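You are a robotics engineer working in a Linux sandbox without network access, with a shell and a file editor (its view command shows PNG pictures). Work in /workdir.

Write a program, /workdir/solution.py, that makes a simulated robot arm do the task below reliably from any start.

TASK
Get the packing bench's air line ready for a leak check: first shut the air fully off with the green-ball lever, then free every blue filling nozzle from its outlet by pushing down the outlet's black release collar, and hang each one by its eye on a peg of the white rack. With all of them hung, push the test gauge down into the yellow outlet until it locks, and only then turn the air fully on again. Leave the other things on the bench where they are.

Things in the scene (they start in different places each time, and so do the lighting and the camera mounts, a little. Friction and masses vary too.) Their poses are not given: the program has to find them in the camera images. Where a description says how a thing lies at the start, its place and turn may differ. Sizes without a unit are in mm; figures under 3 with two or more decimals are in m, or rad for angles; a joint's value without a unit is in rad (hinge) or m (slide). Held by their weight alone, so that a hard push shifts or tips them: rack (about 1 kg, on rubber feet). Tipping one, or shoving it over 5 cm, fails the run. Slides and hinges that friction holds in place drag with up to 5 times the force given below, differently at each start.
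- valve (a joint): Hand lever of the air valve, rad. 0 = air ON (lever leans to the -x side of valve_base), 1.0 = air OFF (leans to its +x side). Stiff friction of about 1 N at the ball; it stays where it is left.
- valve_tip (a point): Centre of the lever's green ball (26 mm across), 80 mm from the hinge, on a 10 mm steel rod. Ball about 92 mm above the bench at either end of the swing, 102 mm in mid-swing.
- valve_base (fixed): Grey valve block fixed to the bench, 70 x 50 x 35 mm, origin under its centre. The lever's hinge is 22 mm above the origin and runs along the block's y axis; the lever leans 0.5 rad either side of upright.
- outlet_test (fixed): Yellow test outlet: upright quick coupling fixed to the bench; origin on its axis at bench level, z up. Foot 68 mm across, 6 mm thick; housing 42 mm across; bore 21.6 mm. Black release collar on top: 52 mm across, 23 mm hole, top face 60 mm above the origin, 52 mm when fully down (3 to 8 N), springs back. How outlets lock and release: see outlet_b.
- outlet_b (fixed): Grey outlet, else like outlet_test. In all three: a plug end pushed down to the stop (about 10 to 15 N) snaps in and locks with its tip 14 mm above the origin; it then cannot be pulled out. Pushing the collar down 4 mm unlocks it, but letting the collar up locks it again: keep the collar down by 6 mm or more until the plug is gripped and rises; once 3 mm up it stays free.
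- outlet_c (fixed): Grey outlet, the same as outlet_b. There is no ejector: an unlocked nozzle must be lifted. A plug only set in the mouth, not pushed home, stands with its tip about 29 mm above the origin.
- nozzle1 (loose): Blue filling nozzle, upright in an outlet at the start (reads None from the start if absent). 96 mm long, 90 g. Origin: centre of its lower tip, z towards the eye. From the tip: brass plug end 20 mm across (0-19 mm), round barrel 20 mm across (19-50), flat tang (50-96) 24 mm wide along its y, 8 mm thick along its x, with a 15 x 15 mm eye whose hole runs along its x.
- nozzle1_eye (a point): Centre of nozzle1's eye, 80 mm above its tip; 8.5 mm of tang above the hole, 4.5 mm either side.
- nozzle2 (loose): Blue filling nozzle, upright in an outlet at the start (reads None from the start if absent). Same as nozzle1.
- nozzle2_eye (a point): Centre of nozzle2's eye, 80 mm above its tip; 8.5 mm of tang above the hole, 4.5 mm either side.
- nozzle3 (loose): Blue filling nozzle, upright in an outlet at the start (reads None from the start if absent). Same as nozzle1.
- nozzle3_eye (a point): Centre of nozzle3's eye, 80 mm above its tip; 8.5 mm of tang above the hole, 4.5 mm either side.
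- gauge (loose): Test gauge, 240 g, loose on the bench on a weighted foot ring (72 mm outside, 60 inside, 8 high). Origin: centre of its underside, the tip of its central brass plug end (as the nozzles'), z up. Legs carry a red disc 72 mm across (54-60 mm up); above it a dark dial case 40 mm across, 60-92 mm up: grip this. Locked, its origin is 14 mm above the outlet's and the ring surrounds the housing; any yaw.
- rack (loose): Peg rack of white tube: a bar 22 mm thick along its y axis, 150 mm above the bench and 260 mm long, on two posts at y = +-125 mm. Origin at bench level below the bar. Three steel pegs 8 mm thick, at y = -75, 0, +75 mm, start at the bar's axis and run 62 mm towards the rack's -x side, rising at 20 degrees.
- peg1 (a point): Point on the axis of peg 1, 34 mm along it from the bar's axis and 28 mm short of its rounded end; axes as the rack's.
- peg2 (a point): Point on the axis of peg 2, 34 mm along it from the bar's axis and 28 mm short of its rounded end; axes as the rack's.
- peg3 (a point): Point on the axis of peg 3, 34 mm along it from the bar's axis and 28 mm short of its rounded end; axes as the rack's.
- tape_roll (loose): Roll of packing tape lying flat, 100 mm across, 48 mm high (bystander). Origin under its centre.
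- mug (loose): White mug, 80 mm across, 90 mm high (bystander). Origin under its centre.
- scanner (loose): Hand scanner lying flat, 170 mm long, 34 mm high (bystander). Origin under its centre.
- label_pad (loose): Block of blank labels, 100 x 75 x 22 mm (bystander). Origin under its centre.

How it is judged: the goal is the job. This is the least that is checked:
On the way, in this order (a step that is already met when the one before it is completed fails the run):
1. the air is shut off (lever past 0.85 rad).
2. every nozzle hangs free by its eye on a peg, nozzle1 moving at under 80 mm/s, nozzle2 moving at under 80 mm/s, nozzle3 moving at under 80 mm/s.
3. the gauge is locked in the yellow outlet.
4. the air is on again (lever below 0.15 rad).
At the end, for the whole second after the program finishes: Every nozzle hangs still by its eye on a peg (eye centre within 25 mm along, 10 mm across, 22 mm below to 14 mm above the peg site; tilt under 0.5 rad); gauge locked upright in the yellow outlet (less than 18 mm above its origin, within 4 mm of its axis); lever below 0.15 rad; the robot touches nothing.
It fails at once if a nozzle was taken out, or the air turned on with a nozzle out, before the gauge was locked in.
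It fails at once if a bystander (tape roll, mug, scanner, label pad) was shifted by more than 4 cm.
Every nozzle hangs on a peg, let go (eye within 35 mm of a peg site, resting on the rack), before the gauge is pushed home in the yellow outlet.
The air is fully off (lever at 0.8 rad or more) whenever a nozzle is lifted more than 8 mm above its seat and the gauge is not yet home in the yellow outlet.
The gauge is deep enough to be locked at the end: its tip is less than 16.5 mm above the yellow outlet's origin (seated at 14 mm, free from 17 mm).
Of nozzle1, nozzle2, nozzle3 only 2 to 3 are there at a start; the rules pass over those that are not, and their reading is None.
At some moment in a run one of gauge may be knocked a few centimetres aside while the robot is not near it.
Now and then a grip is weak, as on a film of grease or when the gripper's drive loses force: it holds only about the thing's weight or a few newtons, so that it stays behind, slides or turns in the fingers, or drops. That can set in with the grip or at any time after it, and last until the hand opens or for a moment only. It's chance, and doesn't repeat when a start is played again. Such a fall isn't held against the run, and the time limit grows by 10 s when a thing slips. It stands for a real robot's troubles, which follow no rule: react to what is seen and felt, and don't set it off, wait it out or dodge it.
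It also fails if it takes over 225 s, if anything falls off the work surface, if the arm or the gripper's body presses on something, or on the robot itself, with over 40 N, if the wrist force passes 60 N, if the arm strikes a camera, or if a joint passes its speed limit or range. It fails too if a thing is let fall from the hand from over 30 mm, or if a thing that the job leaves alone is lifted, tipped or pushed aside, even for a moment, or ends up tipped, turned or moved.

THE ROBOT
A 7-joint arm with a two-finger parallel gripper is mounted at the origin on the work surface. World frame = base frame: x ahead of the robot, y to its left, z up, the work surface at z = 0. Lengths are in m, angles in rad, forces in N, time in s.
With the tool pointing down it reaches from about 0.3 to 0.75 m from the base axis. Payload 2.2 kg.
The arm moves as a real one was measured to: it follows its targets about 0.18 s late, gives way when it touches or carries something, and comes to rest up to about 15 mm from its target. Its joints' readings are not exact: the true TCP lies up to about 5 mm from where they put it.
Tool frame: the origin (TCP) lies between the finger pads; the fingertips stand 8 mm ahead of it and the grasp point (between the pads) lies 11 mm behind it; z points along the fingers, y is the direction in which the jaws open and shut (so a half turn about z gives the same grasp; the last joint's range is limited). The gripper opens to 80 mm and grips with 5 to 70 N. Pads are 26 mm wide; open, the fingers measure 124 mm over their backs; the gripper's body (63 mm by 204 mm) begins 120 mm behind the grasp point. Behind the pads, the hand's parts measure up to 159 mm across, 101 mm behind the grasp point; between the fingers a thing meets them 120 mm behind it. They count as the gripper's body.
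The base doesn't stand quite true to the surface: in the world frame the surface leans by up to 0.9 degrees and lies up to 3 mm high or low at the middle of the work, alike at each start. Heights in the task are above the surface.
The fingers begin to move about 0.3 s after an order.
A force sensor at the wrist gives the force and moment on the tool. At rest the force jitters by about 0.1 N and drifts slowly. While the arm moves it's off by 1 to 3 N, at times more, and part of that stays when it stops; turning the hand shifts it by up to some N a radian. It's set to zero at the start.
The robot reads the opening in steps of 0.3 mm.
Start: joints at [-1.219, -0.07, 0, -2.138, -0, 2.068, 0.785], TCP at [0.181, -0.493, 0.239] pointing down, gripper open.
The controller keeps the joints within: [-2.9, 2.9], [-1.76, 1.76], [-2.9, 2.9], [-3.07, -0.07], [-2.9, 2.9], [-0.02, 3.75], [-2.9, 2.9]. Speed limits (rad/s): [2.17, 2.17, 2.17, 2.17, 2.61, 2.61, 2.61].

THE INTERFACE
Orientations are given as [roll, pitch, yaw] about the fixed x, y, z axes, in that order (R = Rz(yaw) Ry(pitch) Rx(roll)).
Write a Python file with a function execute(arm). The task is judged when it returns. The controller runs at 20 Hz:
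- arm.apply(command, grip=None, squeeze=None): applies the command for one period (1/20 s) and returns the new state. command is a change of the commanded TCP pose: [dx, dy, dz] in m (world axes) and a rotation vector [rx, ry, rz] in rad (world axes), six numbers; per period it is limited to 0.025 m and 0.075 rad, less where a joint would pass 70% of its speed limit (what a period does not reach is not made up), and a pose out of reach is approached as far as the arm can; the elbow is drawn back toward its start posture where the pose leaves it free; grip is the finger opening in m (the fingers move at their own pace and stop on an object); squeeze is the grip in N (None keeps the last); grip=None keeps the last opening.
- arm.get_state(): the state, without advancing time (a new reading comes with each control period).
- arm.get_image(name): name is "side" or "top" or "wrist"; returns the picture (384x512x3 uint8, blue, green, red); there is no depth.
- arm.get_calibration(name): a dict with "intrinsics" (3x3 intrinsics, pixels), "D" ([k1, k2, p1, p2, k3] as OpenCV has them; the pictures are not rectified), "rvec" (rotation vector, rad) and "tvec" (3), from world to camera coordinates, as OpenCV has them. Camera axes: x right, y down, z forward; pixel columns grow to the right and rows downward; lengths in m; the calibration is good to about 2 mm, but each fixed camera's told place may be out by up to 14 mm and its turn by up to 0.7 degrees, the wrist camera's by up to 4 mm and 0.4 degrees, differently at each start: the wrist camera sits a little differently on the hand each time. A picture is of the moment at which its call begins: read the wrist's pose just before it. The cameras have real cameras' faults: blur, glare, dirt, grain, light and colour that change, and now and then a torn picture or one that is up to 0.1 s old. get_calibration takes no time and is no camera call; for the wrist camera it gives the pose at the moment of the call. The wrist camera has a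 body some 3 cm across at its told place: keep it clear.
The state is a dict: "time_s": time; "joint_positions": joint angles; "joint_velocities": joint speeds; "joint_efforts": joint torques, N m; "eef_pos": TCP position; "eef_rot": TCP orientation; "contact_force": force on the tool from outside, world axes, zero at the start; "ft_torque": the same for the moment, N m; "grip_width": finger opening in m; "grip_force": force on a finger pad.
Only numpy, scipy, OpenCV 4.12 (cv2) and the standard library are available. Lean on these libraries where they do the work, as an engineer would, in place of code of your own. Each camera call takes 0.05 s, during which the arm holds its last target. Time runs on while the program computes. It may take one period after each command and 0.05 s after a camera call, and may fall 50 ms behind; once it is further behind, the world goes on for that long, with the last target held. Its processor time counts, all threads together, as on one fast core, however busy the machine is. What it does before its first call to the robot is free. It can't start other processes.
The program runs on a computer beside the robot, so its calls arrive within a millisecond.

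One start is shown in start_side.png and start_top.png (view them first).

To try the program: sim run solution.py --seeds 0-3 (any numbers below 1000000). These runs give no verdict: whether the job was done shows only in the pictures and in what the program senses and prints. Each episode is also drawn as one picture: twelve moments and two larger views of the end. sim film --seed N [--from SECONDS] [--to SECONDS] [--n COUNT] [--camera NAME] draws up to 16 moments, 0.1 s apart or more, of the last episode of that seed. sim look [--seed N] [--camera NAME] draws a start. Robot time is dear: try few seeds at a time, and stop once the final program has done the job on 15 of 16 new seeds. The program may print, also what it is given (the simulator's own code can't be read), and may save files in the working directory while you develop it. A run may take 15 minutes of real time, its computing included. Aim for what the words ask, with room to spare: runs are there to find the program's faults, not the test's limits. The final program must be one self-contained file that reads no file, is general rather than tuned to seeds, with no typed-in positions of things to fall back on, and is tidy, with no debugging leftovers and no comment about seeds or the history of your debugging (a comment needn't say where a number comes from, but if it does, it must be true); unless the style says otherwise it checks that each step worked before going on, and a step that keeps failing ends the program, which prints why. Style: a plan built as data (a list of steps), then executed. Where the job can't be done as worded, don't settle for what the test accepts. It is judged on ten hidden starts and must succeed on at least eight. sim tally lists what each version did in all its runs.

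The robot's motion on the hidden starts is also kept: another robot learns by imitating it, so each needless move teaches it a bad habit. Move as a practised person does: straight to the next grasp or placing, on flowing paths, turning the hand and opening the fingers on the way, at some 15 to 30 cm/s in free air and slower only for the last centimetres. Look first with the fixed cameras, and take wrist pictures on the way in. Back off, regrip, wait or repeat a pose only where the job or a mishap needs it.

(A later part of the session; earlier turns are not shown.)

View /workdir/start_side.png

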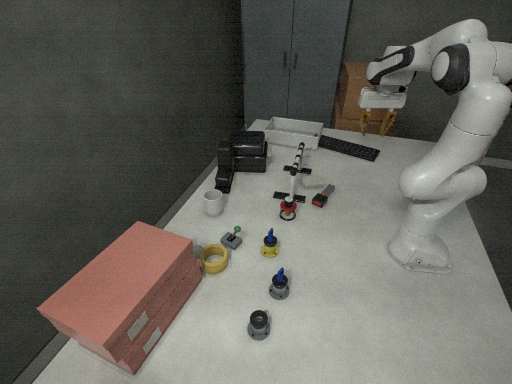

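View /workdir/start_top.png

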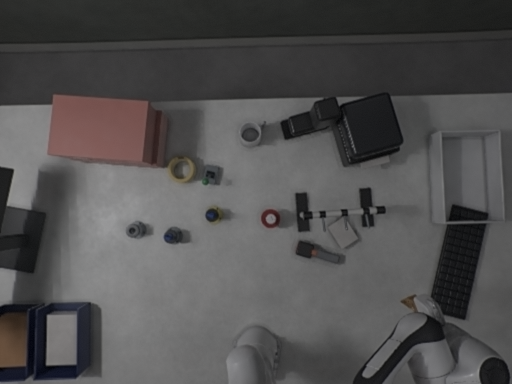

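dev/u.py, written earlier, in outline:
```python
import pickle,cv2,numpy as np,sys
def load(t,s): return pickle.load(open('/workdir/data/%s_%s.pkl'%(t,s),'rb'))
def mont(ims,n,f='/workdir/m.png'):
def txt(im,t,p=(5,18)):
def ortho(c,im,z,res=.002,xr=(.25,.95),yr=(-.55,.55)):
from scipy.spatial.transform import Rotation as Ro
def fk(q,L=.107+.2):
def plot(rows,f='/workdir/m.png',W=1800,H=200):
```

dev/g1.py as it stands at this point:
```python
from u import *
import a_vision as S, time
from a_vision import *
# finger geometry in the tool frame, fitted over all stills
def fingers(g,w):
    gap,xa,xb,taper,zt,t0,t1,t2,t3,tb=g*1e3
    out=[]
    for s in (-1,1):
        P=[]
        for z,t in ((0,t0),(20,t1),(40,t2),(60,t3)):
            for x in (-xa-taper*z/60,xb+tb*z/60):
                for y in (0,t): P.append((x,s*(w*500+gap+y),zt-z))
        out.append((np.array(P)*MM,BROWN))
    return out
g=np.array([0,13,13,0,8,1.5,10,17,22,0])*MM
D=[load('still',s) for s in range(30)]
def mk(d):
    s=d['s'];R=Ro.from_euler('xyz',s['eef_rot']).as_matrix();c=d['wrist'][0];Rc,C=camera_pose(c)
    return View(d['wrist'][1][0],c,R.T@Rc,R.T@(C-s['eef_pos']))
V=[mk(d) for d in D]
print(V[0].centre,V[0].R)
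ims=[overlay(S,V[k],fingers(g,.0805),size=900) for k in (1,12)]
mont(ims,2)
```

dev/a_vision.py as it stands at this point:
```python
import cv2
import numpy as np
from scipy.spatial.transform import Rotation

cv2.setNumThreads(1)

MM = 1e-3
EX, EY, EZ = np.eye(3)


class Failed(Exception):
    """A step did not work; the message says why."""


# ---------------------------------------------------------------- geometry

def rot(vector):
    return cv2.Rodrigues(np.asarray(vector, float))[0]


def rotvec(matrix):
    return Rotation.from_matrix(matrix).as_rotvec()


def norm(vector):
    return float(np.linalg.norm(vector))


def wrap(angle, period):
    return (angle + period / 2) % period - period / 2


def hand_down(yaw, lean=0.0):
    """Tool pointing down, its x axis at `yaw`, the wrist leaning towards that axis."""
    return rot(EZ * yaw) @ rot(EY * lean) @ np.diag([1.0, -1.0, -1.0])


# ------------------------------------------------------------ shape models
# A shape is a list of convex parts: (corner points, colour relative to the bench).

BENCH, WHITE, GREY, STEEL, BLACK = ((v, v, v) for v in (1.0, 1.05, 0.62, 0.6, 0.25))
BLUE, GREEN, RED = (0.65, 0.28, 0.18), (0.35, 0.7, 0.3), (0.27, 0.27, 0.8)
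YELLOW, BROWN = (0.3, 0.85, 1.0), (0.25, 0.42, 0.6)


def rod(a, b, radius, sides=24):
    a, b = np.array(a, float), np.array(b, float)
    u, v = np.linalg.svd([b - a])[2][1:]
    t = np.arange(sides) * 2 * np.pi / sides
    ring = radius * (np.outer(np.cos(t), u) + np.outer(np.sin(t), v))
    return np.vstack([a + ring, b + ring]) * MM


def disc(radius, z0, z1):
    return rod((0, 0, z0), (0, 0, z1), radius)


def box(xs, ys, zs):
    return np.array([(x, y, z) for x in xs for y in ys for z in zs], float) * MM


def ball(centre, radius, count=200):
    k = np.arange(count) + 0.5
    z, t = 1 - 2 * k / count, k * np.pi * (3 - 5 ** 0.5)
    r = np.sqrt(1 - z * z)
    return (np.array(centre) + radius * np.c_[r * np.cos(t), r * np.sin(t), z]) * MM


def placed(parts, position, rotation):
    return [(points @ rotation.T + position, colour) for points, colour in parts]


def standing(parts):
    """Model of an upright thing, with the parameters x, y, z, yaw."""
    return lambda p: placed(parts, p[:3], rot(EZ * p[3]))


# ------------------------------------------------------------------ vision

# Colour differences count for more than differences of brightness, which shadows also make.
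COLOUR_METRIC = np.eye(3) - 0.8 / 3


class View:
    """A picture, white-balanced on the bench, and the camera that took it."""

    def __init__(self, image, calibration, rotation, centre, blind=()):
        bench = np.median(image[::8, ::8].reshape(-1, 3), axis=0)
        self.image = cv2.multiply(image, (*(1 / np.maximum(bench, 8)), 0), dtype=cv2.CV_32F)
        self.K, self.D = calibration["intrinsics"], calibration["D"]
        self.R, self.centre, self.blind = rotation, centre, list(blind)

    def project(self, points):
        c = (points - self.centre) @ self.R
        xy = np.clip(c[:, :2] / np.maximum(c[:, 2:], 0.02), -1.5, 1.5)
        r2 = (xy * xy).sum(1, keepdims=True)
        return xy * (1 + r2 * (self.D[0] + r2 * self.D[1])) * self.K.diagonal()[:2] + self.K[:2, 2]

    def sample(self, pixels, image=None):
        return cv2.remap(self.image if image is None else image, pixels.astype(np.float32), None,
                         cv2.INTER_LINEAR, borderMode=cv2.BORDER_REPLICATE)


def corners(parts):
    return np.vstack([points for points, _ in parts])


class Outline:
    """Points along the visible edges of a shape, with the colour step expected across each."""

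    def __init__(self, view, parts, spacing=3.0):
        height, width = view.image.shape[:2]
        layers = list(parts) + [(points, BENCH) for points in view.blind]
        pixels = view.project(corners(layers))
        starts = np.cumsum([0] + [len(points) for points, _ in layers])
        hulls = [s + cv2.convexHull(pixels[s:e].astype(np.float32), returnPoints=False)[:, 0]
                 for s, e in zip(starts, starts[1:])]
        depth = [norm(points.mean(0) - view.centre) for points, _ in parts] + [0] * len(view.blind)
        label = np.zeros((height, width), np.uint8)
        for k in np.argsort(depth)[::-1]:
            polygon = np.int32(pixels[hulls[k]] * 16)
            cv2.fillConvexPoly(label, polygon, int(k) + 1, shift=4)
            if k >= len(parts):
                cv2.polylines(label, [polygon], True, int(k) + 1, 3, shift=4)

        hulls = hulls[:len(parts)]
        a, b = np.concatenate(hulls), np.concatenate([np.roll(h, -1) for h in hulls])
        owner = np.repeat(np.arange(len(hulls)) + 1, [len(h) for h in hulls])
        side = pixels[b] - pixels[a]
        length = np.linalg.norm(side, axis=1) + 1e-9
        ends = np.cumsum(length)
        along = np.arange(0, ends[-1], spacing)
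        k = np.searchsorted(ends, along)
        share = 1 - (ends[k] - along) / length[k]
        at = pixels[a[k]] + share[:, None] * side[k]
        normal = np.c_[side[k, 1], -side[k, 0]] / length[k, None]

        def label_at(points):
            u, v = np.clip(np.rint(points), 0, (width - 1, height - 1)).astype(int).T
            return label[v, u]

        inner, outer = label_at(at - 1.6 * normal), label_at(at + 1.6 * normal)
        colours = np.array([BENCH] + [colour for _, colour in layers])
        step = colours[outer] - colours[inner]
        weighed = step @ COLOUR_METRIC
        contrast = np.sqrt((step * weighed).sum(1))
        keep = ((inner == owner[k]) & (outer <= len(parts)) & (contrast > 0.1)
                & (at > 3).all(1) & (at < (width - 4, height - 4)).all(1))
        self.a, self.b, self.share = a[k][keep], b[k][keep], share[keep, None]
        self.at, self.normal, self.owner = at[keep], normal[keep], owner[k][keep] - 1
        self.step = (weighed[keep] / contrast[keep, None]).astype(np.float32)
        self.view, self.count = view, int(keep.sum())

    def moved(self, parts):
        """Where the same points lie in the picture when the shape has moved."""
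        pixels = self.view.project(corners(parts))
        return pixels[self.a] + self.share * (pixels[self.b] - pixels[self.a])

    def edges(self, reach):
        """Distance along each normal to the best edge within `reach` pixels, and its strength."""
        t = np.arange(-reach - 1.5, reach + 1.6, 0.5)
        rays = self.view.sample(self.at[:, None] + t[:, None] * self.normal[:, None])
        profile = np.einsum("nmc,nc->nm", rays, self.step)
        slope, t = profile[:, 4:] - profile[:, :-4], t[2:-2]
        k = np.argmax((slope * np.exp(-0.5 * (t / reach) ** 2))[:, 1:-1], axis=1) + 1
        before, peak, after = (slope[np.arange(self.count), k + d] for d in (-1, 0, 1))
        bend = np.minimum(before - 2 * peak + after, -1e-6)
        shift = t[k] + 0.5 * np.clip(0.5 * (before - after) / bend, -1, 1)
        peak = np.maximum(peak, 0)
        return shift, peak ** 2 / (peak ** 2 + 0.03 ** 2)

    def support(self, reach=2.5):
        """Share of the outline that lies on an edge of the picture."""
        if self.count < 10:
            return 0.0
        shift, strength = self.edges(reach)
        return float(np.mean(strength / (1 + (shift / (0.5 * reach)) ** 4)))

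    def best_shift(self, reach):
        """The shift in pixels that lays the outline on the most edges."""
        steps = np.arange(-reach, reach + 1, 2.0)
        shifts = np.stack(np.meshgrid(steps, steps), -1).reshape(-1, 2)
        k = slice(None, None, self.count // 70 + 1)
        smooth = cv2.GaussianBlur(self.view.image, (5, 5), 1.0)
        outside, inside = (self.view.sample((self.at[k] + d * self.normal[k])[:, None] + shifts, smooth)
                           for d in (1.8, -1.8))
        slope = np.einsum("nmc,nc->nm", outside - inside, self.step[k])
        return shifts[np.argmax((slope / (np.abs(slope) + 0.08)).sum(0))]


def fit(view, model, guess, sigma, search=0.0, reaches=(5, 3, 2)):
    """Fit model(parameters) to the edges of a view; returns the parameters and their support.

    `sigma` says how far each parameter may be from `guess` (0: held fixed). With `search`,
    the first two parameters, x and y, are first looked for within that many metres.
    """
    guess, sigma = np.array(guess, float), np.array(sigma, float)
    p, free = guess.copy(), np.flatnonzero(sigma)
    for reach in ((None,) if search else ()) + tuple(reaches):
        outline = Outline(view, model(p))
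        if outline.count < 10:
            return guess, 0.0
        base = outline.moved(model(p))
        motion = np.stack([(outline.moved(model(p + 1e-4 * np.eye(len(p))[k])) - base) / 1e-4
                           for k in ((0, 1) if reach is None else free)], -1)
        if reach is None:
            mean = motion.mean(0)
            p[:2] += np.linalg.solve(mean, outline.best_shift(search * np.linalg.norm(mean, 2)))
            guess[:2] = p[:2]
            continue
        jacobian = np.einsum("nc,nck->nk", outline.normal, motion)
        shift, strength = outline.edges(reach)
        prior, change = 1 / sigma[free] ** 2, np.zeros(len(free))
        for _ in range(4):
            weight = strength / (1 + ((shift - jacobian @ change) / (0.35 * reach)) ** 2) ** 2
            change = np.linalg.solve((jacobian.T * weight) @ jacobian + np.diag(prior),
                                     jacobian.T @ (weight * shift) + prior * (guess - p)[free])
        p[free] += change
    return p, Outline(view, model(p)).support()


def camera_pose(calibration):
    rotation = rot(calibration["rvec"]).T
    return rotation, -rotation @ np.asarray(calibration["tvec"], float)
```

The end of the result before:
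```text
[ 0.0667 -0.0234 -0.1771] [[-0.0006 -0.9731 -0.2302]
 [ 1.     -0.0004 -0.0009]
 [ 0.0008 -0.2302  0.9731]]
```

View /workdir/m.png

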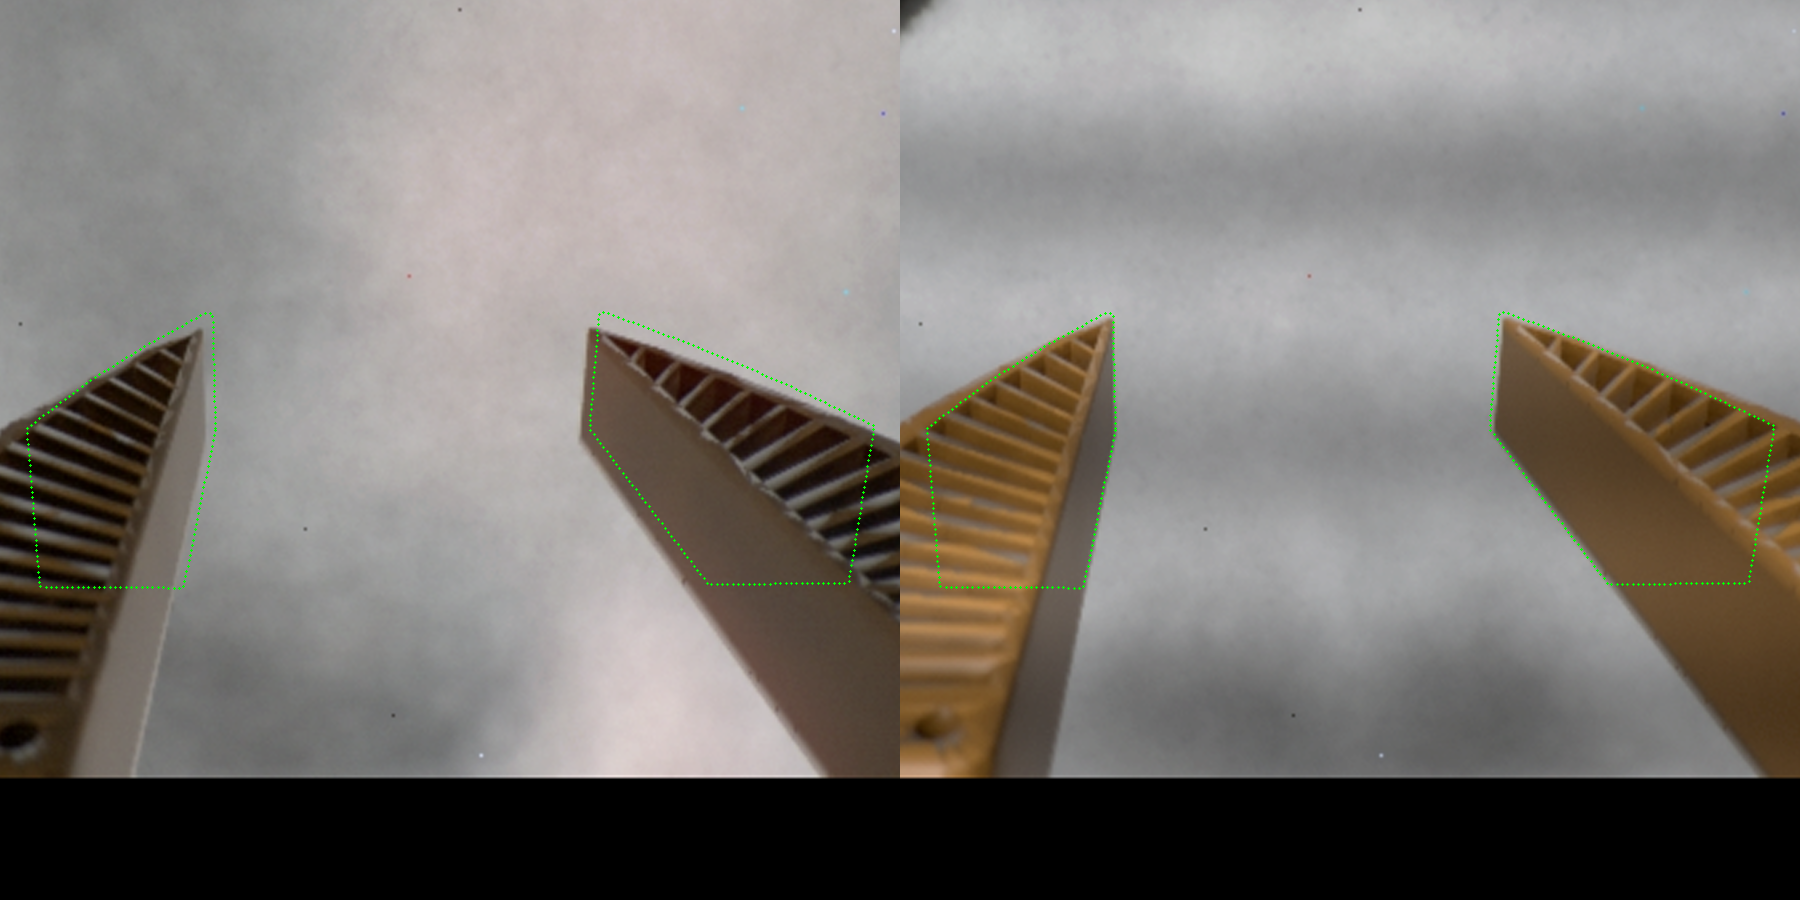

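```bash
cd /workdir/dev; cat > g1.py <<'E'
from u import *
import a_vision as S, time
from a_vision import *
ZS=(0,15,35,60,85,120)
def fingers(g,w):
    gap,xa,xb,taper,zt=g[:5]*1e3
    out=[]
    for s in (-1,1):
        P=[]
        for z,t in zip(ZS,g[5:]*1e3):
            for x in (-xa-taper*z/60,xb):
                for y in (0,t): P.append((x,s*(w*500+gap+y),zt-z))
        out.append((np.array(P)*MM,BROWN))
    return out
g=np.array([0,13,13,0,8,1.,7.5,15.5,23,29,35])*MM
D=[load('still',s) for s in range(30)]
def mk(d,k=0):
    s=d['s'];R=Ro.from_euler('xyz',s['eef_rot']).as_matrix();c=d['wrist'][0];Rc,C=camera_pose(c)
    return View(d['wrist'][1][k],c,R.T@Rc,R.T@(C-s['eef_pos']))
V=[mk(d) for d in D];V2=[mk(d,1) for d in D];C=V[0].centre
def M(p,g,w=.0803): 
    R=rot(p[3:6]);return placed(fingers(g,w),p[:3]+C-R@C,R)
sg=[.003]*3+[.004]*3
for it in range(5):
    P=[fit(v,lambda p:M(p,g),np.zeros(6),sg,.008) for v in V]
    X=np.array([p for p,_ in P]);print('mean',X.mean(0)*1e3,'sd',X.std(0)*1e3,np.mean([q for _,q in P]))
    G=np.array([fit(v,lambda x:M(p*[1,1,1,1,1,1]-X.mean(0)*.5,x),g,[0.001,.001,.001,.0005,0]+[.001]*5+[0],reaches=(3,2))[0] for v,(p,_) in zip(V,P)])
    g=np.median(G,0);print(g*1e3)
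P2=[fit(v,lambda p:M(p,g),np.zeros(6),sg,.008) for v in V2];P=[fit(v,lambda p:M(p,g),np.zeros(6),sg,.008) for v in V]
for (p,q),(p2,q2) in zip(P,P2): print(p*1e3,round(q,2),round(norm(p[:3])*1e3,1),(p2-p)*1e3)
mont([overlay(S,V[k],M(P[k][0],g),size=900) for k in (1,12,2,28)],2)
E
python3 g1.py
```

View /workdir/m.png

```text
mean [-0.2152 -0.0065 -0.4985 -1.9671 -2.4365  1.0733] sd [1.3995 1.3966 1.7572 4.2424 4.8467 3.9892] 0.6255832216020288
[-0.0545 13.1713 12.9753  0.0324  8.      0.2449  7.5    15.4326 23.9143 29.     35.    ]
mean [ 0.2334 -0.1324 -0.6467 -2.2737 -3.6946  0.3784] sd [1.3397 1.5168 1.8519 3.7876 4.7584 4.9219] 0.6512668651076828
[-0.0849 13.2527 12.8144  0.0239  8.     -0.0122  7.5    15.4326 24.5496 29.6915 35.    ]
mean [ 0.4087 -0.0022 -0.5427 -2.2795 -3.6671  1.7142] sd [1.3618 1.704  1.8703 4.2695 5.0138 3.9868] 0.6717408454830344
[-0.1135 13.2625 12.6117  0.116   8.     -0.5144  7.5    15.4326 25.1903 30.0798 35.    ]
mean [ 0.8024 -0.0075 -1.6019 -3.1384 -2.468   4.2387] sd [1.6356 1.7685 1.4766 3.4519 3.8507 2.3945] 0.6718600766621693
[-0.271  13.0938 12.47    0.0997  8.     -1.0055  7.5    15.8037 25.8301 30.823  35.    ]
mean [ 1.361  -0.4407 -2.7444 -4.2887 -4.2066  4.1138] sd [1.6925 1.7321 2.0065 5.0015 3.1219 2.6061] 0.6796563383094351
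[-0.2866 12.9995 12.3978  0.2021  8.     -0.7469  7.5    15.8533 25.8726 31.5942 35.    ]
[-0.0484  1.4251 -2.6436 -3.8983 -4.5156  3.7072] 0.65 3.0 [-0.0513  0.1066  0.1062  0.2267  0.1809  0.2618]
[-0.0672 -3.5505 -1.3696 -6.9007 -2.9206  0.3326] 0.65 3.8 [ 0.1532 -0.07   -1.7094 -0.2874  0.4991  0.0751]
[-0.5375  0.0335 -3.518  -6.1434 -4.5534  5.7437] 0.74 3.6 [-0.0126  0.0321  0.2663 -0.2547 -0.138   0.2786]
[ 2.4681  0.4227 -2.3366 -6.5172 -6.7081  7.9451] 0.7 3.4 [ 0.1429 -0.1022  0.0088 -0.5015 -0.8412 -0.0271]
[ 3.4972  0.0811 -1.7525  0.106  -6.9185  0.9169] 0.77 3.9 [-0.0402 -0.1061 -0.1642 -0.3499  0.2865 -0.4859]
[ 4.8212  1.3043 -1.0486 -5.7336 -2.86   10.2862] 0.68 5.1 [ 0.1676 -0.1349 -0.1633  0.0173 -1.0474 -0.5567]
[ 2.0966  0.8601 -3.7459 -7.9507 -7.3309  5.0995] 0.72 4.4 [-0.2137 -0.2758  1.2822 -1.9948 -0.0299 -0.3736]
[ 2.3816 -1.2619 -1.7867 -9.0494 -8.031   5.6921] 0.75 3.2 [ 0.0085  0.0645  0.3005 -0.1602 -0.4536  0.4642]
[-0.8307 -1.3031 -0.9009  0.3168  1.1421  0.9225] 0.66 1.8 [-0.0817 -0.062   0.1534 -0.3896  0.2921 -0.1165]
[ 1.9719  1.6062 -3.9435 -5.3696 -3.0325  6.4316] 0.68 4.7 [ 0.0138  0.0845  0.1854 -0.1124 -0.2952  0.6269]
[ 0.3854 -4.266  -1.8241 -8.3463 -6.7282 -2.053 ] 0.77 4.7 [-0.0261 -0.0537 -0.0247 -0.2133  0.2351 -0.0995]
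[-0.4085  0.2448 -2.861  -7.3872 -6.7875  4.1604] 0.72 2.9 [-0.13    0.3545  0.509   1.2184  0.3932  0.9843]
[ 2.8635 -0.9556 -1.5559 -7.8303 -7.2806  3.4171] 0.7 3.4 [ 0.0128 -0.0047 -0.0042 -0.1222 -0.0494  0.1569]
[ 1.9089  2.0936 -2.0781 -5.7916 -6.6185  7.0178] 0.72 3.5 [ 0.1365 -0.0427  0.2419 -0.0847 -1.336  -0.1576]
[ 0.7324  0.578  -2.4739 -5.9205 -7.8152  3.5992] 0.77 2.6 [-0.0311 -0.0117  1.3696 -2.5569 -1.3261  1.1501]
[ 3.0564 -3.0557 -4.8218 -1.971  -8.3544  5.3725] 0.78 6.5 [ 0.0272  0.0572  0.4398 -0.6927 -0.5879  0.6681]
[  0.2327  -2.7175  -6.1161 -11.5037  -6.4387   1.4773] 0.8 6.7 [-0.3656  0.4116  2.2971  1.7966 -0.0615 -0.4955]
[ 4.454  -0.4373 -6.3292 -3.8636 -5.7166  7.8928] 0.79 7.8 [ 0.0769 -0.074  -0.0601 -0.1748 -0.7007 -0.1991]
[ 0.2688  0.1636 -6.7385 -4.7837 -6.3293  5.6387] 0.76 6.7 [ 0.0352 -0.0538  0.0935 -0.1754 -0.3247 -0.3415]
[ 0.3181 -2.8103  0.0956 -8.0048 -2.551   5.9552] 0.69 2.8 [ 0.4922  0.6182 -0.3639  3.0059 -2.5987  1.5514]
[ 1.146  -0.1705 -1.0069 -3.0243 -2.8101  0.5678] 0.64 1.5 [-0.4293  0.2917 -0.1755  2.2662  2.3838 -0.8244]
[  3.3601  -0.1657  -2.0767 -11.3101  -4.9257   8.8956] 0.77 4.0 [-0.0064 -0.0161 -0.0891  0.1406  0.0355 -0.137 ]
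[ 0.3534  0.1881 -2.2279 -4.5401 -0.7182  1.7426] 0.74 2.3 [ 0.1113 -0.1452 -0.0553 -0.5405 -0.6055 -0.1839]
[ 0.3066  0.772  -6.4699 -3.3779  0.439   6.3786] 0.68 6.5 [ 0.1164 -0.0565  0.0346 -0.2986 -0.7219  0.028 ]
[ 4.6544 -2.6525 -1.061  -2.9075 -1.7275  3.705 ] 0.72 5.5 [-0.0235 -0.0827  0.028  -0.3579  0.1322 -0.3428]
[ 0.4996 -2.5616 -0.7273 -6.2804 -7.8891  2.1804] 0.77 2.7 [-0.0086  0.0564 -0.1567  0.4174  0.4069  0.3483]
[-0.5154 -0.4916 -2.3425 -0.6617 -9.5431  6.6462] 0.75 2.4 [ 0.1376 -0.2119 -1.3046 -0.9398  0.5373  0.1533]
[ 2.5853  1.58   -2.0263 -7.8915 -5.0306  4.2387] 0.76 3.6 [ 0.0187  0.0225  0.4028 -0.6844 -0.3495  0.568 ]
[ 2.4245 -1.0126 -0.0976 -0.3011  2.7863  3.855 ] 0.67 2.6 [ 0.2215 -0.1929 -0.1881 -2.4438 -1.133   1.0714]
[ 0.195   0.3771 -2.5564 -6.9684 -6.4412  4.8065] 0.75 2.6 [-0.2375  0.1562 -0.1287  0.8748  1.7267  0.184 ]
```

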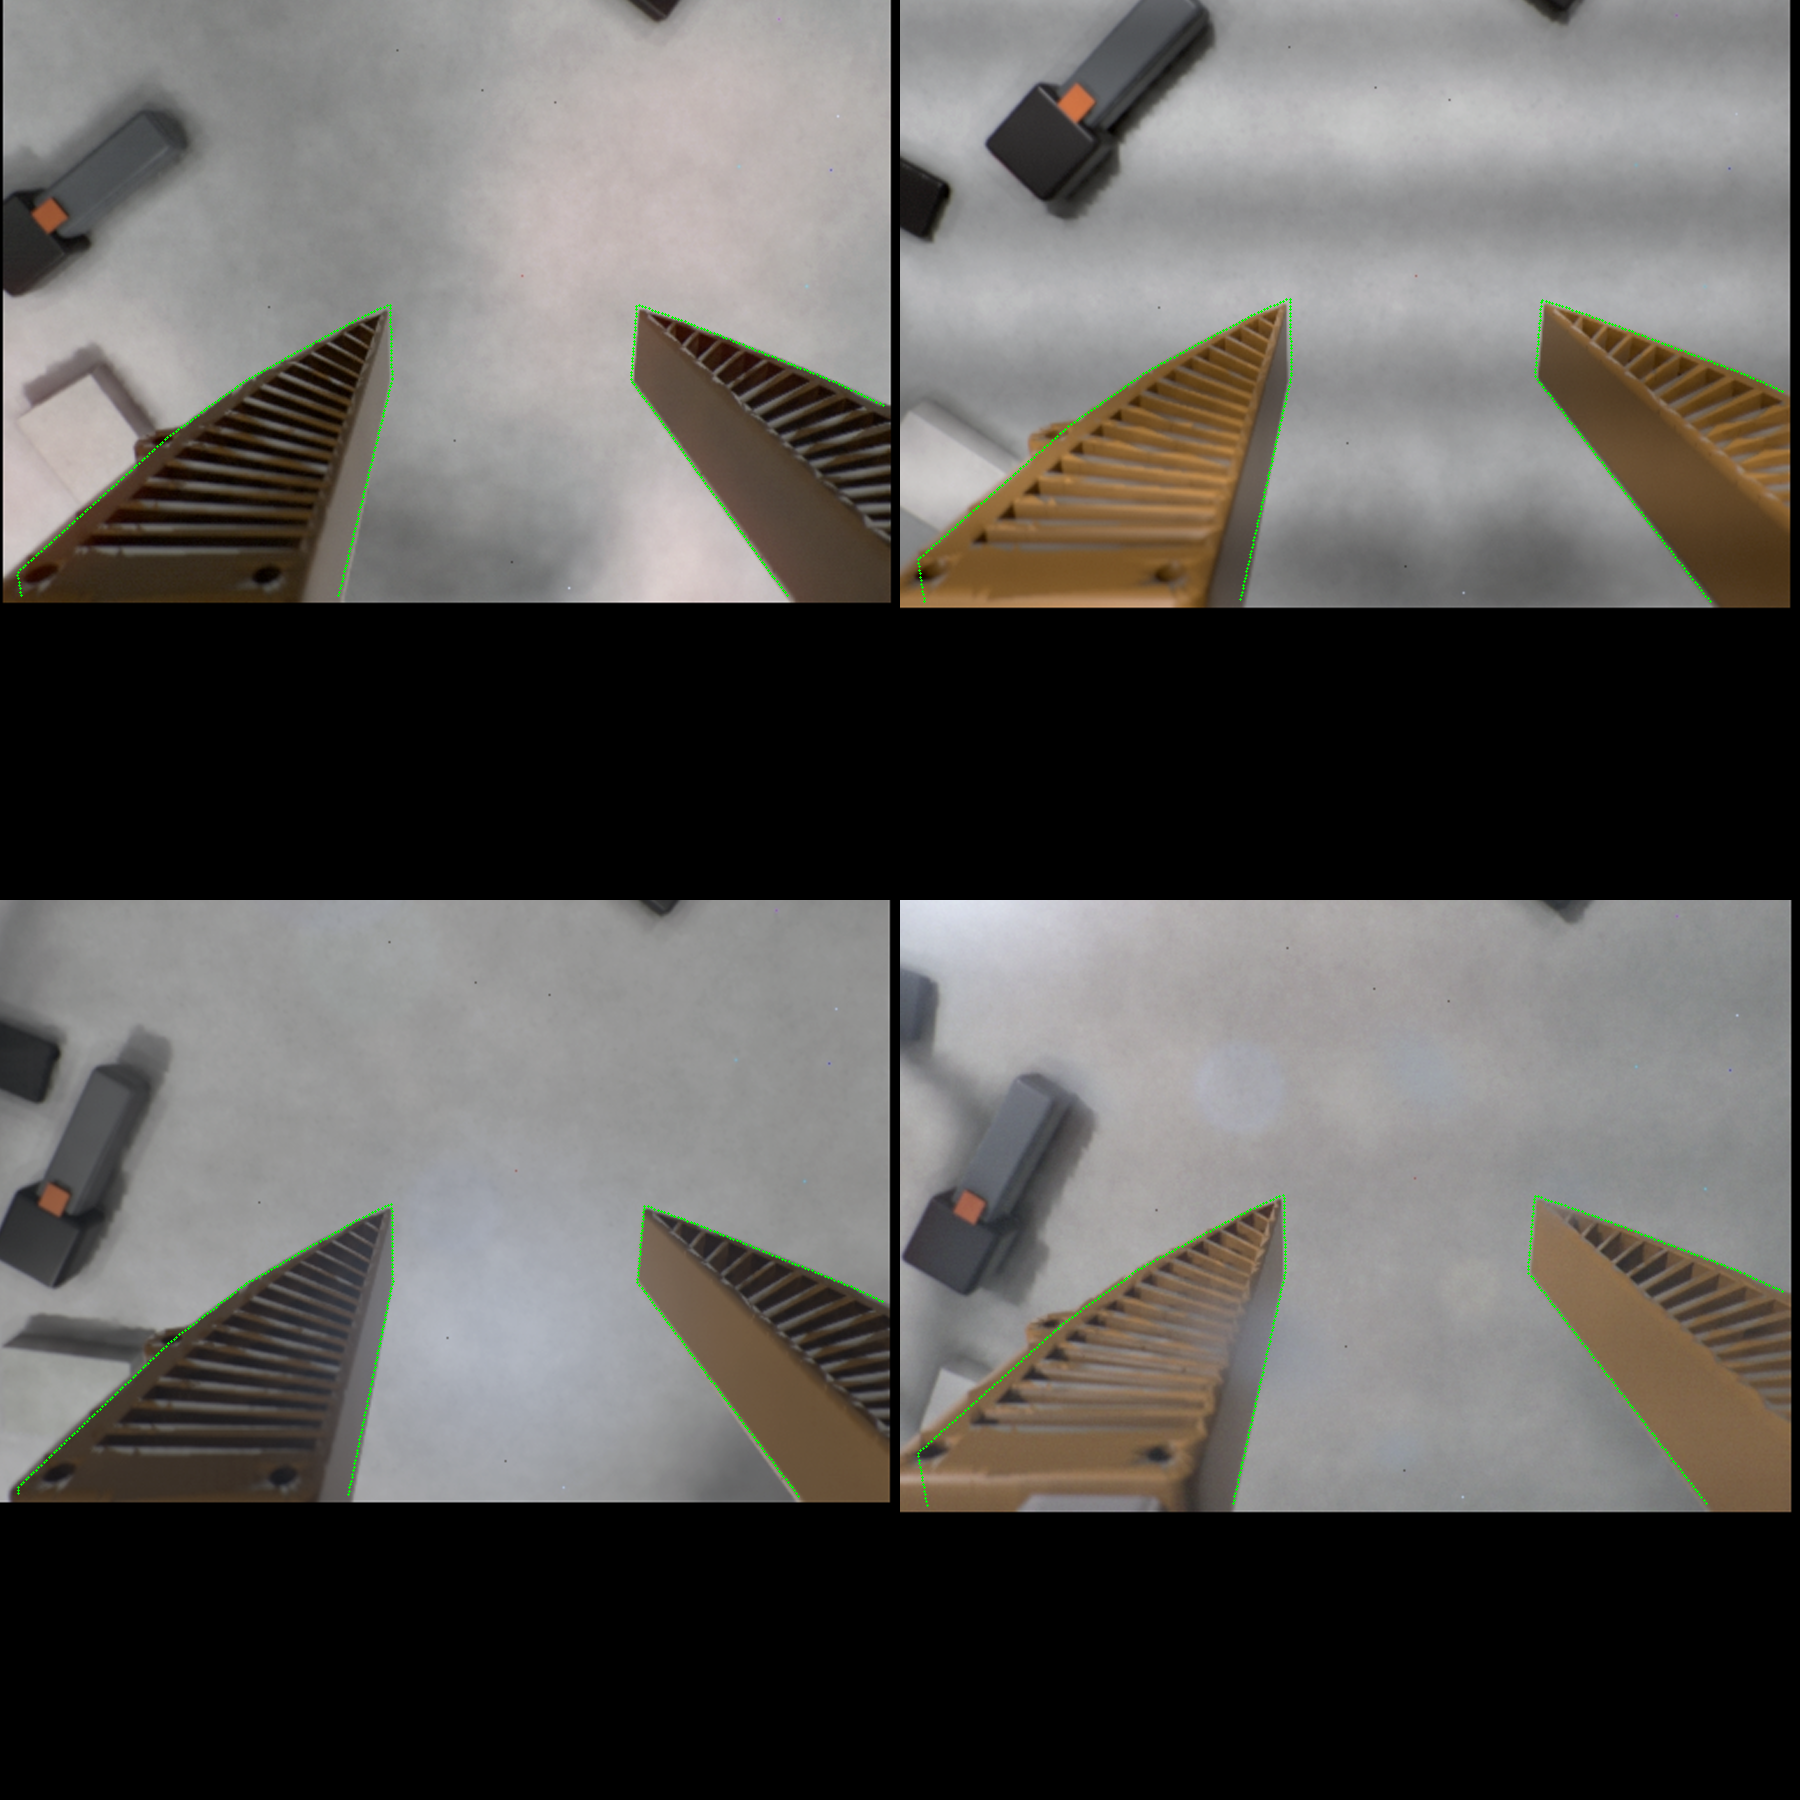

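```bash
cd /workdir/dev; python3 - <<'E'
s=open('a_vision.py').read()
s=s.replace('''        profile = np.einsum("nmc,nc->nm", rays, self.step)
        slope, t = profile[:, 4:] - profile[:, :-4], t[2:-2]
''','''        change, t = rays[:, 4:] - rays[:, :-4], t[2:-2]
        any_edge = np.sqrt(np.einsum("nmc,nmc->nm", change @ COLOUR_METRIC, change))
        slope = np.maximum(np.einsum("nmc,nc->nm", change, self.step), 0) * 0.6 + any_edge * 0.4
''').replace("COLOUR_METRIC = np.eye(3) - 0.8 / 3","COLOUR_METRIC = np.float32(np.eye(3) - 0.8 / 3)")
open('a_vision.py','w').write(s)
s=open('g1.py').read()
s=s.replace("ZS=(0,15,35,60,85,120)","ZS=np.arange(0,106,15.)").replace("zip(ZS,g[5:]*1e3)","zip(ZS,np.polyval(g[:4:-1]*1e3,ZS/100))").replace("[0,13,13,0,8,1.,7.5,15.5,23,29,35]","[0,13,13,0,8,.3,49,-16]")
s=s.replace("p*[1,1,1,1,1,1]-X.mean(0)*.5","p-X.mean(0)*.6").replace("[0.001,.001,.001,.0005,0]+[.001]*5+[0],reaches=(3,2)","[.0001,.0002,.0002,0,0,.002,.005,.005],reaches=(4,3,2)").replace("range(5)","range(8)")
open('g1.py','w').write(s)
E
python3 g1.py
```

```text
mean [-0.2047  0.3134  0.1318 -1.6863 -2.239   3.0653] sd [1.4983 1.5117 1.4297 3.0523 2.861  2.6696] 0.653457033434734
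[ -0.1046  13.1153  12.8736   0.       8.      -0.1312  51.5444 -17.4617]
mean [ 0.2834  0.4103 -0.4222 -1.5791 -2.9468  4.677 ] sd [1.5039 1.5523 1.3504 2.7213 2.5285 2.1756] 0.7067020628370932
[ -0.171   13.1221  12.6816   0.       8.      -0.6566  54.588  -19.1945]
mean [ 0.2994  0.3588 -2.0001 -0.1401 -0.5487  3.9353] sd [1.7133 1.5734 1.1256 2.704  2.3936 2.3573] 0.7242754024239654
[ -0.2547  13.1613  12.4225   0.       8.      -0.253   55.7212 -20.0034]
mean [ 0.2052  0.4537 -2.0257  0.385  -0.568   3.357 ] sd [1.7346 1.6437 1.4838 2.5267 1.9606 2.7925] 0.7926904599046626
[ -0.328   13.1727  12.1258   0.       8.      -0.122   57.3793 -21.2433]
mean [ 0.2038  0.4089 -1.9626  0.4399 -0.3261  2.7983] sd [1.709  1.6546 1.5826 2.518  2.1373 2.947 ] 0.8198075507223852
[ -0.3875  13.1642  11.8751   0.       8.       0.0339  58.7892 -22.4704]
mean [ 0.1873  0.3341 -1.7505  0.3487 -0.2221  2.0821] sd [1.7318 1.6326 1.5768 2.5391 2.2682 3.1026] 0.8331463909857717
[ -0.4015  13.093   11.7654   0.       8.      -0.6734  61.387  -24.3419]
mean [ 0.1152  0.2874 -2.916   1.9031  2.4039  1.3918] sd [1.7361 1.6811 1.3759 2.32   2.6453 3.1349] 0.7915575717396296
[ -0.4569  13.0765  11.6034   0.       8.      -0.1595  61.2755 -24.5951]
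mean [ 0.1441  0.2055 -2.1808  0.3471  1.3227  1.5783] sd [1.7231 1.6437 1.5848 2.5041 2.1955 3.1028] 0.8393957025137628
[ -0.4997  13.0381  11.4892   0.       8.       0.1344  61.1692 -24.6767]
[-1.0015  2.3564 -3.2437  4.9318 -0.3185  0.1046] 0.87 4.1 [ 0.0064  0.0099  0.117   0.0301 -0.1751 -0.038 ]
[-1.057  -3.2608 -2.4684 -3.3134  1.8085 -2.8041] 0.86 4.2 [ 0.0349 -0.018  -0.0776 -0.0068 -0.2234 -0.2847]
[-1.8241  1.0087 -1.6521 -2.1011  0.0238  5.0962] 0.89 2.7 [ 0.0055  0.0203  0.0299  0.0746 -0.043   0.0649]
[ 1.6005  1.2248 -2.57    0.8313 -2.5693  5.3881] 0.88 3.3 [-0.0071 -0.0008 -0.0815  0.0278  0.1118  0.0426]
[ 1.567  -0.0865  0.1917 -0.656   1.8173 -2.5201] 0.83 1.6 [ 0.3281  0.0436  0.0084  0.7539 -1.9309 -1.0987]
[ 4.0202  2.1838  0.1323 -0.5164 -0.1602  9.2687] 0.85 4.6 [-0.0003  0.0265 -0.1266  0.2782  0.105  -0.0094]
[ 0.3564  1.4088 -1.7451  0.745  -0.9585 -1.3552] 0.77 2.3 [-0.0033 -0.0065 -0.6917 -0.1461  0.7144  0.1661]
[ 1.2256 -0.3029 -2.4306 -0.3467 -1.9139  2.889 ] 0.85 2.7 [-0.0027  0.002   0.1108 -0.1092 -0.1086  0.102 ]
[-1.1107 -1.417   0.9474 -0.7074  0.4154 -0.2514] 0.78 2.0 [-0.0219  0.0266 -0.1306 -0.1594  0.4132  0.5281]
[ 0.5791  2.1202 -3.4103 -0.7307  3.7104  2.6573] 0.87 4.1 [-0.0251 -0.0063 -0.0367 -0.015   0.2671 -0.0394]
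[-1.4279 -2.6345  0.0561 -1.0381  1.5403 -1.3456] 0.83 3.0 [-0.0469 -0.04    0.2405  0.0883  0.0581 -0.4413]
[-1.7839  1.1258 -0.8488 -4.0797 -1.4641  3.2635] 0.87 2.3 [ 0.0527 -0.0089  0.003  -0.0424 -0.2921 -0.1317]
[ 1.2732  0.3177 -1.2338  3.1385  0.3607 -0.3107] 0.82 1.8 [-0.0488 -0.0118 -0.0453  0.0856  0.2672 -0.2513]
[ 0.5665  2.2162 -3.912  -2.8318  2.2985  3.1078] 0.9 4.5 [-0.0078 -0.0054  0.1049 -0.0622 -0.064  -0.1244]
[-1.1914  1.6952 -2.9573  2.9509  2.7165  0.2194] 0.88 3.6 [ 0.1667 -0.0105  0.2733 -0.2498 -1.3646  0.143 ]
[ 1.8541 -2.5443 -4.7492  4.2208 -3.2844  0.6039] 0.86 5.7 [-0.0405  0.0137 -0.0461  0.212   0.2271 -0.0908]
[-1.5245 -1.3626 -1.2995 -3.4807 -2.2126 -1.9014] 0.81 2.4 [-0.0081 -0.0563 -0.2229 -0.4205  0.2801  0.1154]
[ 3.1929 -0.1758 -4.7594 -2.3728  0.1478  5.3048] 0.85 5.7 [ 0.0138  0.0486 -0.1813  0.3817  0.0575  0.1002]
[-1.9575  0.8439 -3.2868  0.0292  1.2754  0.7794] 0.75 3.9 [-0.2171 -0.1522  0.067  -0.5865  0.7615 -0.5427]
[-0.9322 -1.8803 -0.4491 -2.6256  4.1497  5.5804] 0.8 2.1 [ 0.0412 -0.2284  0.0138 -0.5931 -0.1692 -1.0391]
[ 0.1312  0.5669 -0.1745  3.2897  0.2747 -2.9565] 0.81 0.6 [ 0.0399 -0.0331 -0.1378 -0.1883 -0.2793 -0.0672]
[ 2.1106  0.6731 -2.5605 -3.1147  1.6994  5.3615] 0.86 3.4 [ 0.0007 -0.014   0.0052 -0.0196 -0.0665 -0.1178]
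[-0.6861  0.7652 -1.0516 -0.4725  2.8018 -0.9659] 0.9 1.5 [-0.0029  0.0458 -0.0239  0.348   0.0174 -0.0216]
[-0.1124  1.0277 -4.6623 -1.1211 -0.4377  3.9602] 0.84 4.8 [ 0.      0.0249 -0.0119  0.0876  0.0783  0.1703]
[ 3.7485 -2.1456 -0.8197  2.8043  2.3405  0.2015] 0.86 4.4 [ 0.0008  0.0416 -0.1972  0.3483  0.1495  0.09  ]
[-1.2387 -1.6271 -2.4344  4.6512  2.8349 -2.906 ] 0.88 3.2 [-0.0721 -0.0441 -0.2122 -0.0112  0.512  -0.4536]
[-2.3536  0.0938 -0.708   4.6772 -1.6896  2.2122] 0.81 2.5 [-0.0484 -0.0327  0.2587 -0.2322 -0.1027  0.1008]
[ 0.7175  2.7256 -0.3317 -1.8416  3.2363  1.7709] 0.85 2.8 [ 0.0566 -0.0305  0.0272 -0.2523 -0.1993  0.03  ]
[ 1.9204 -1.1528 -0.3755 -0.3005  5.0603  1.5898] 0.83 2.3 [ 0.0059 -0.0456  0.1075 -0.1243 -0.1609 -0.4783]
[-1.1415  1.1792 -2.0796  0.5799 -0.3198  0.9823] 0.84 2.6 [ 0.0335  0.0161  0.2817 -0.2558 -0.536   0.3582]
```

```bash
cd /workdir/dev; python3 - <<'E'
s=open('g1.py').read()
s=s[:s.index("for it in range")]+'''
g=np.array([-.2,13,12.5,0,6.5,.1,58,-22])*MM
X=np.array([fit(v,lambda p:M(p,g),np.zeros(6),sg,.008)[0] for v in V])
fr=[0,1,2,4,5,6,7];n=len(fr)
for it in range(10):
    H=np.zeros((n+180,)*2);b=np.zeros(n+180)
    for i,v in enumerate(V):
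        x=np.r_[g,X[i]];f=lambda x:M(x[8:],x[:8]);o=Outline(v,f(x));base=o.moved(f(x))
        J=np.stack([((o.moved(f(x+1e-5*np.eye(14)[k]))-base)*o.normal).sum(1)/1e-5 for k in fr+list(range(8,14))],1)
        sh,st=o.edges(3 if it<5 else 2);w=st/(1+(sh/.8)**2)**2;ix=np.r_[0:n,n+6*i:n+6*i+6]
        H[np.ix_(ix,ix)]+=(J.T*w)@J;b[ix]+=J.T@(w*sh)
    pr=np.r_[np.zeros(n),np.tile(1/np.array([.002]*3+[.003]*3)**2,30)]
    d=np.linalg.solve(H+np.diag(pr),b-pr*np.r_[np.zeros(n),X.ravel()]);g[fr]+=d[:n];X+=d[n:].reshape(30,6)
print(g*1e3,X.mean(0)*1e3,X.std(0)*1e3,np.linalg.norm(X[:,:3],axis=1)*1e3)
P=[fit(v,lambda p:M(p,g),np.zeros(6),[.002]*3+[.003]*3,.008,(5,3,2,2)) for v in V];print(np.array([q for _,q in P]));print(np.abs(np.array([p for p,_ in P])-X).max(0)*1e3)
L,I=load('p1',2)
for t,s,c,im in I:
    v=mk({'s':s,'wrist':(c,[im])});p,q=fit(v,lambda p:M(p,g,s['grip_width']-.00016),X[2],[.002]*3+[.003]*3);print(t,s['grip_width'],p*1e3,q)
'''
open('g1.py','w').write(s)
E
python3 g1.py
```

```text
[  0.2598  14.4886  10.3664   0.       8.3761   1.4328  60.9971 -24.812 ] [-0.0004  0.5556  0.0003  0.3284  0.6283  0.312 ] [1.7502 1.6225 1.5705 2.5609 1.9015 2.4831] [3.0221 3.1326 2.6904 2.2433 3.0185 5.2877 2.9034 1.0237 1.7447 2.5705 3.9318 3.0008 2.0104 2.9999 2.4878 3.4804 2.351  3.8064 3.2117 2.0925 0.9274 2.2509 2.1153 3.012
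 4.4217 1.8216 2.6471 3.8396 2.5739 2.3386]
[0.85   0.8582 0.8774 0.8768 0.8135 0.8385 0.825  0.8689 0.8281 0.8506 0.8405 0.866  0.8768 0.886  0.8731 0.86   0.8567 0.8454 0.7855 0.8247 0.8558 0.8678 0.8868 0.848
 0.8648 0.8744 0.8387 0.854  0.8354 0.8787]
[0.3639 0.184  0.9205 0.9389 1.4919 1.2848]
start 0.08045999999999999 [-2.0246  1.3563  1.2196 -1.8017 -1.4101  2.8927] 0.8814622383421579
rack 0.08045999999999999 [-2.9551  0.9916  2.6082 -2.9549  2.0774  2.2087] 0.8507576519450339
peg 0.024138 [-2.2063  1.8505  2.2412  0.2271 -2.7176  5.8327] 0.72878010394793
peg 0.024138 [-2.0404  1.8964  1.804   0.944  -3.2016  5.9264] 0.7210077955964657
gauge 0.07986399999999999 [-2.5745  1.3619  0.9838 -2.1622  0.575   5.5518] 0.821883075208723
gauge 0.07986399999999999 [-2.1303  1.5415  0.8182 -1.0779 -1.7926  5.7728] 0.8390309358384102
valve 0.07986399999999999 [-2.3277  1.0561  1.5655 -4.9551 -1.3942  6.6926] 0.8108864899026943
empty 0.07986399999999999 [-2.1831  1.141   1.0217 -3.1963 -1.6375  5.5652] 0.8130231363847641
noz 0.050064 [-2.2049  1.1073  1.5858 -1.9334 -2.4183  1.8436] 0.8063094871833596
noz 0.050064 [-2.5867  1.0412  1.8605 -3.5263 -0.925   4.283 ] 0.8244136646575463
noz 0.050064 [-2.7993  0.9945  2.6652 -4.8078 -0.7465  4.4187] 0.8338712818664348
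closed 0.000596 [-2.8014  1.0176  0.9749 -3.2043  1.0907  2.9313] 0.6535716271971866
press 0.000596 [-2.9234  0.8879  0.488  -2.0569 -0.4659  2.687 ] 0.6151730093845743
```

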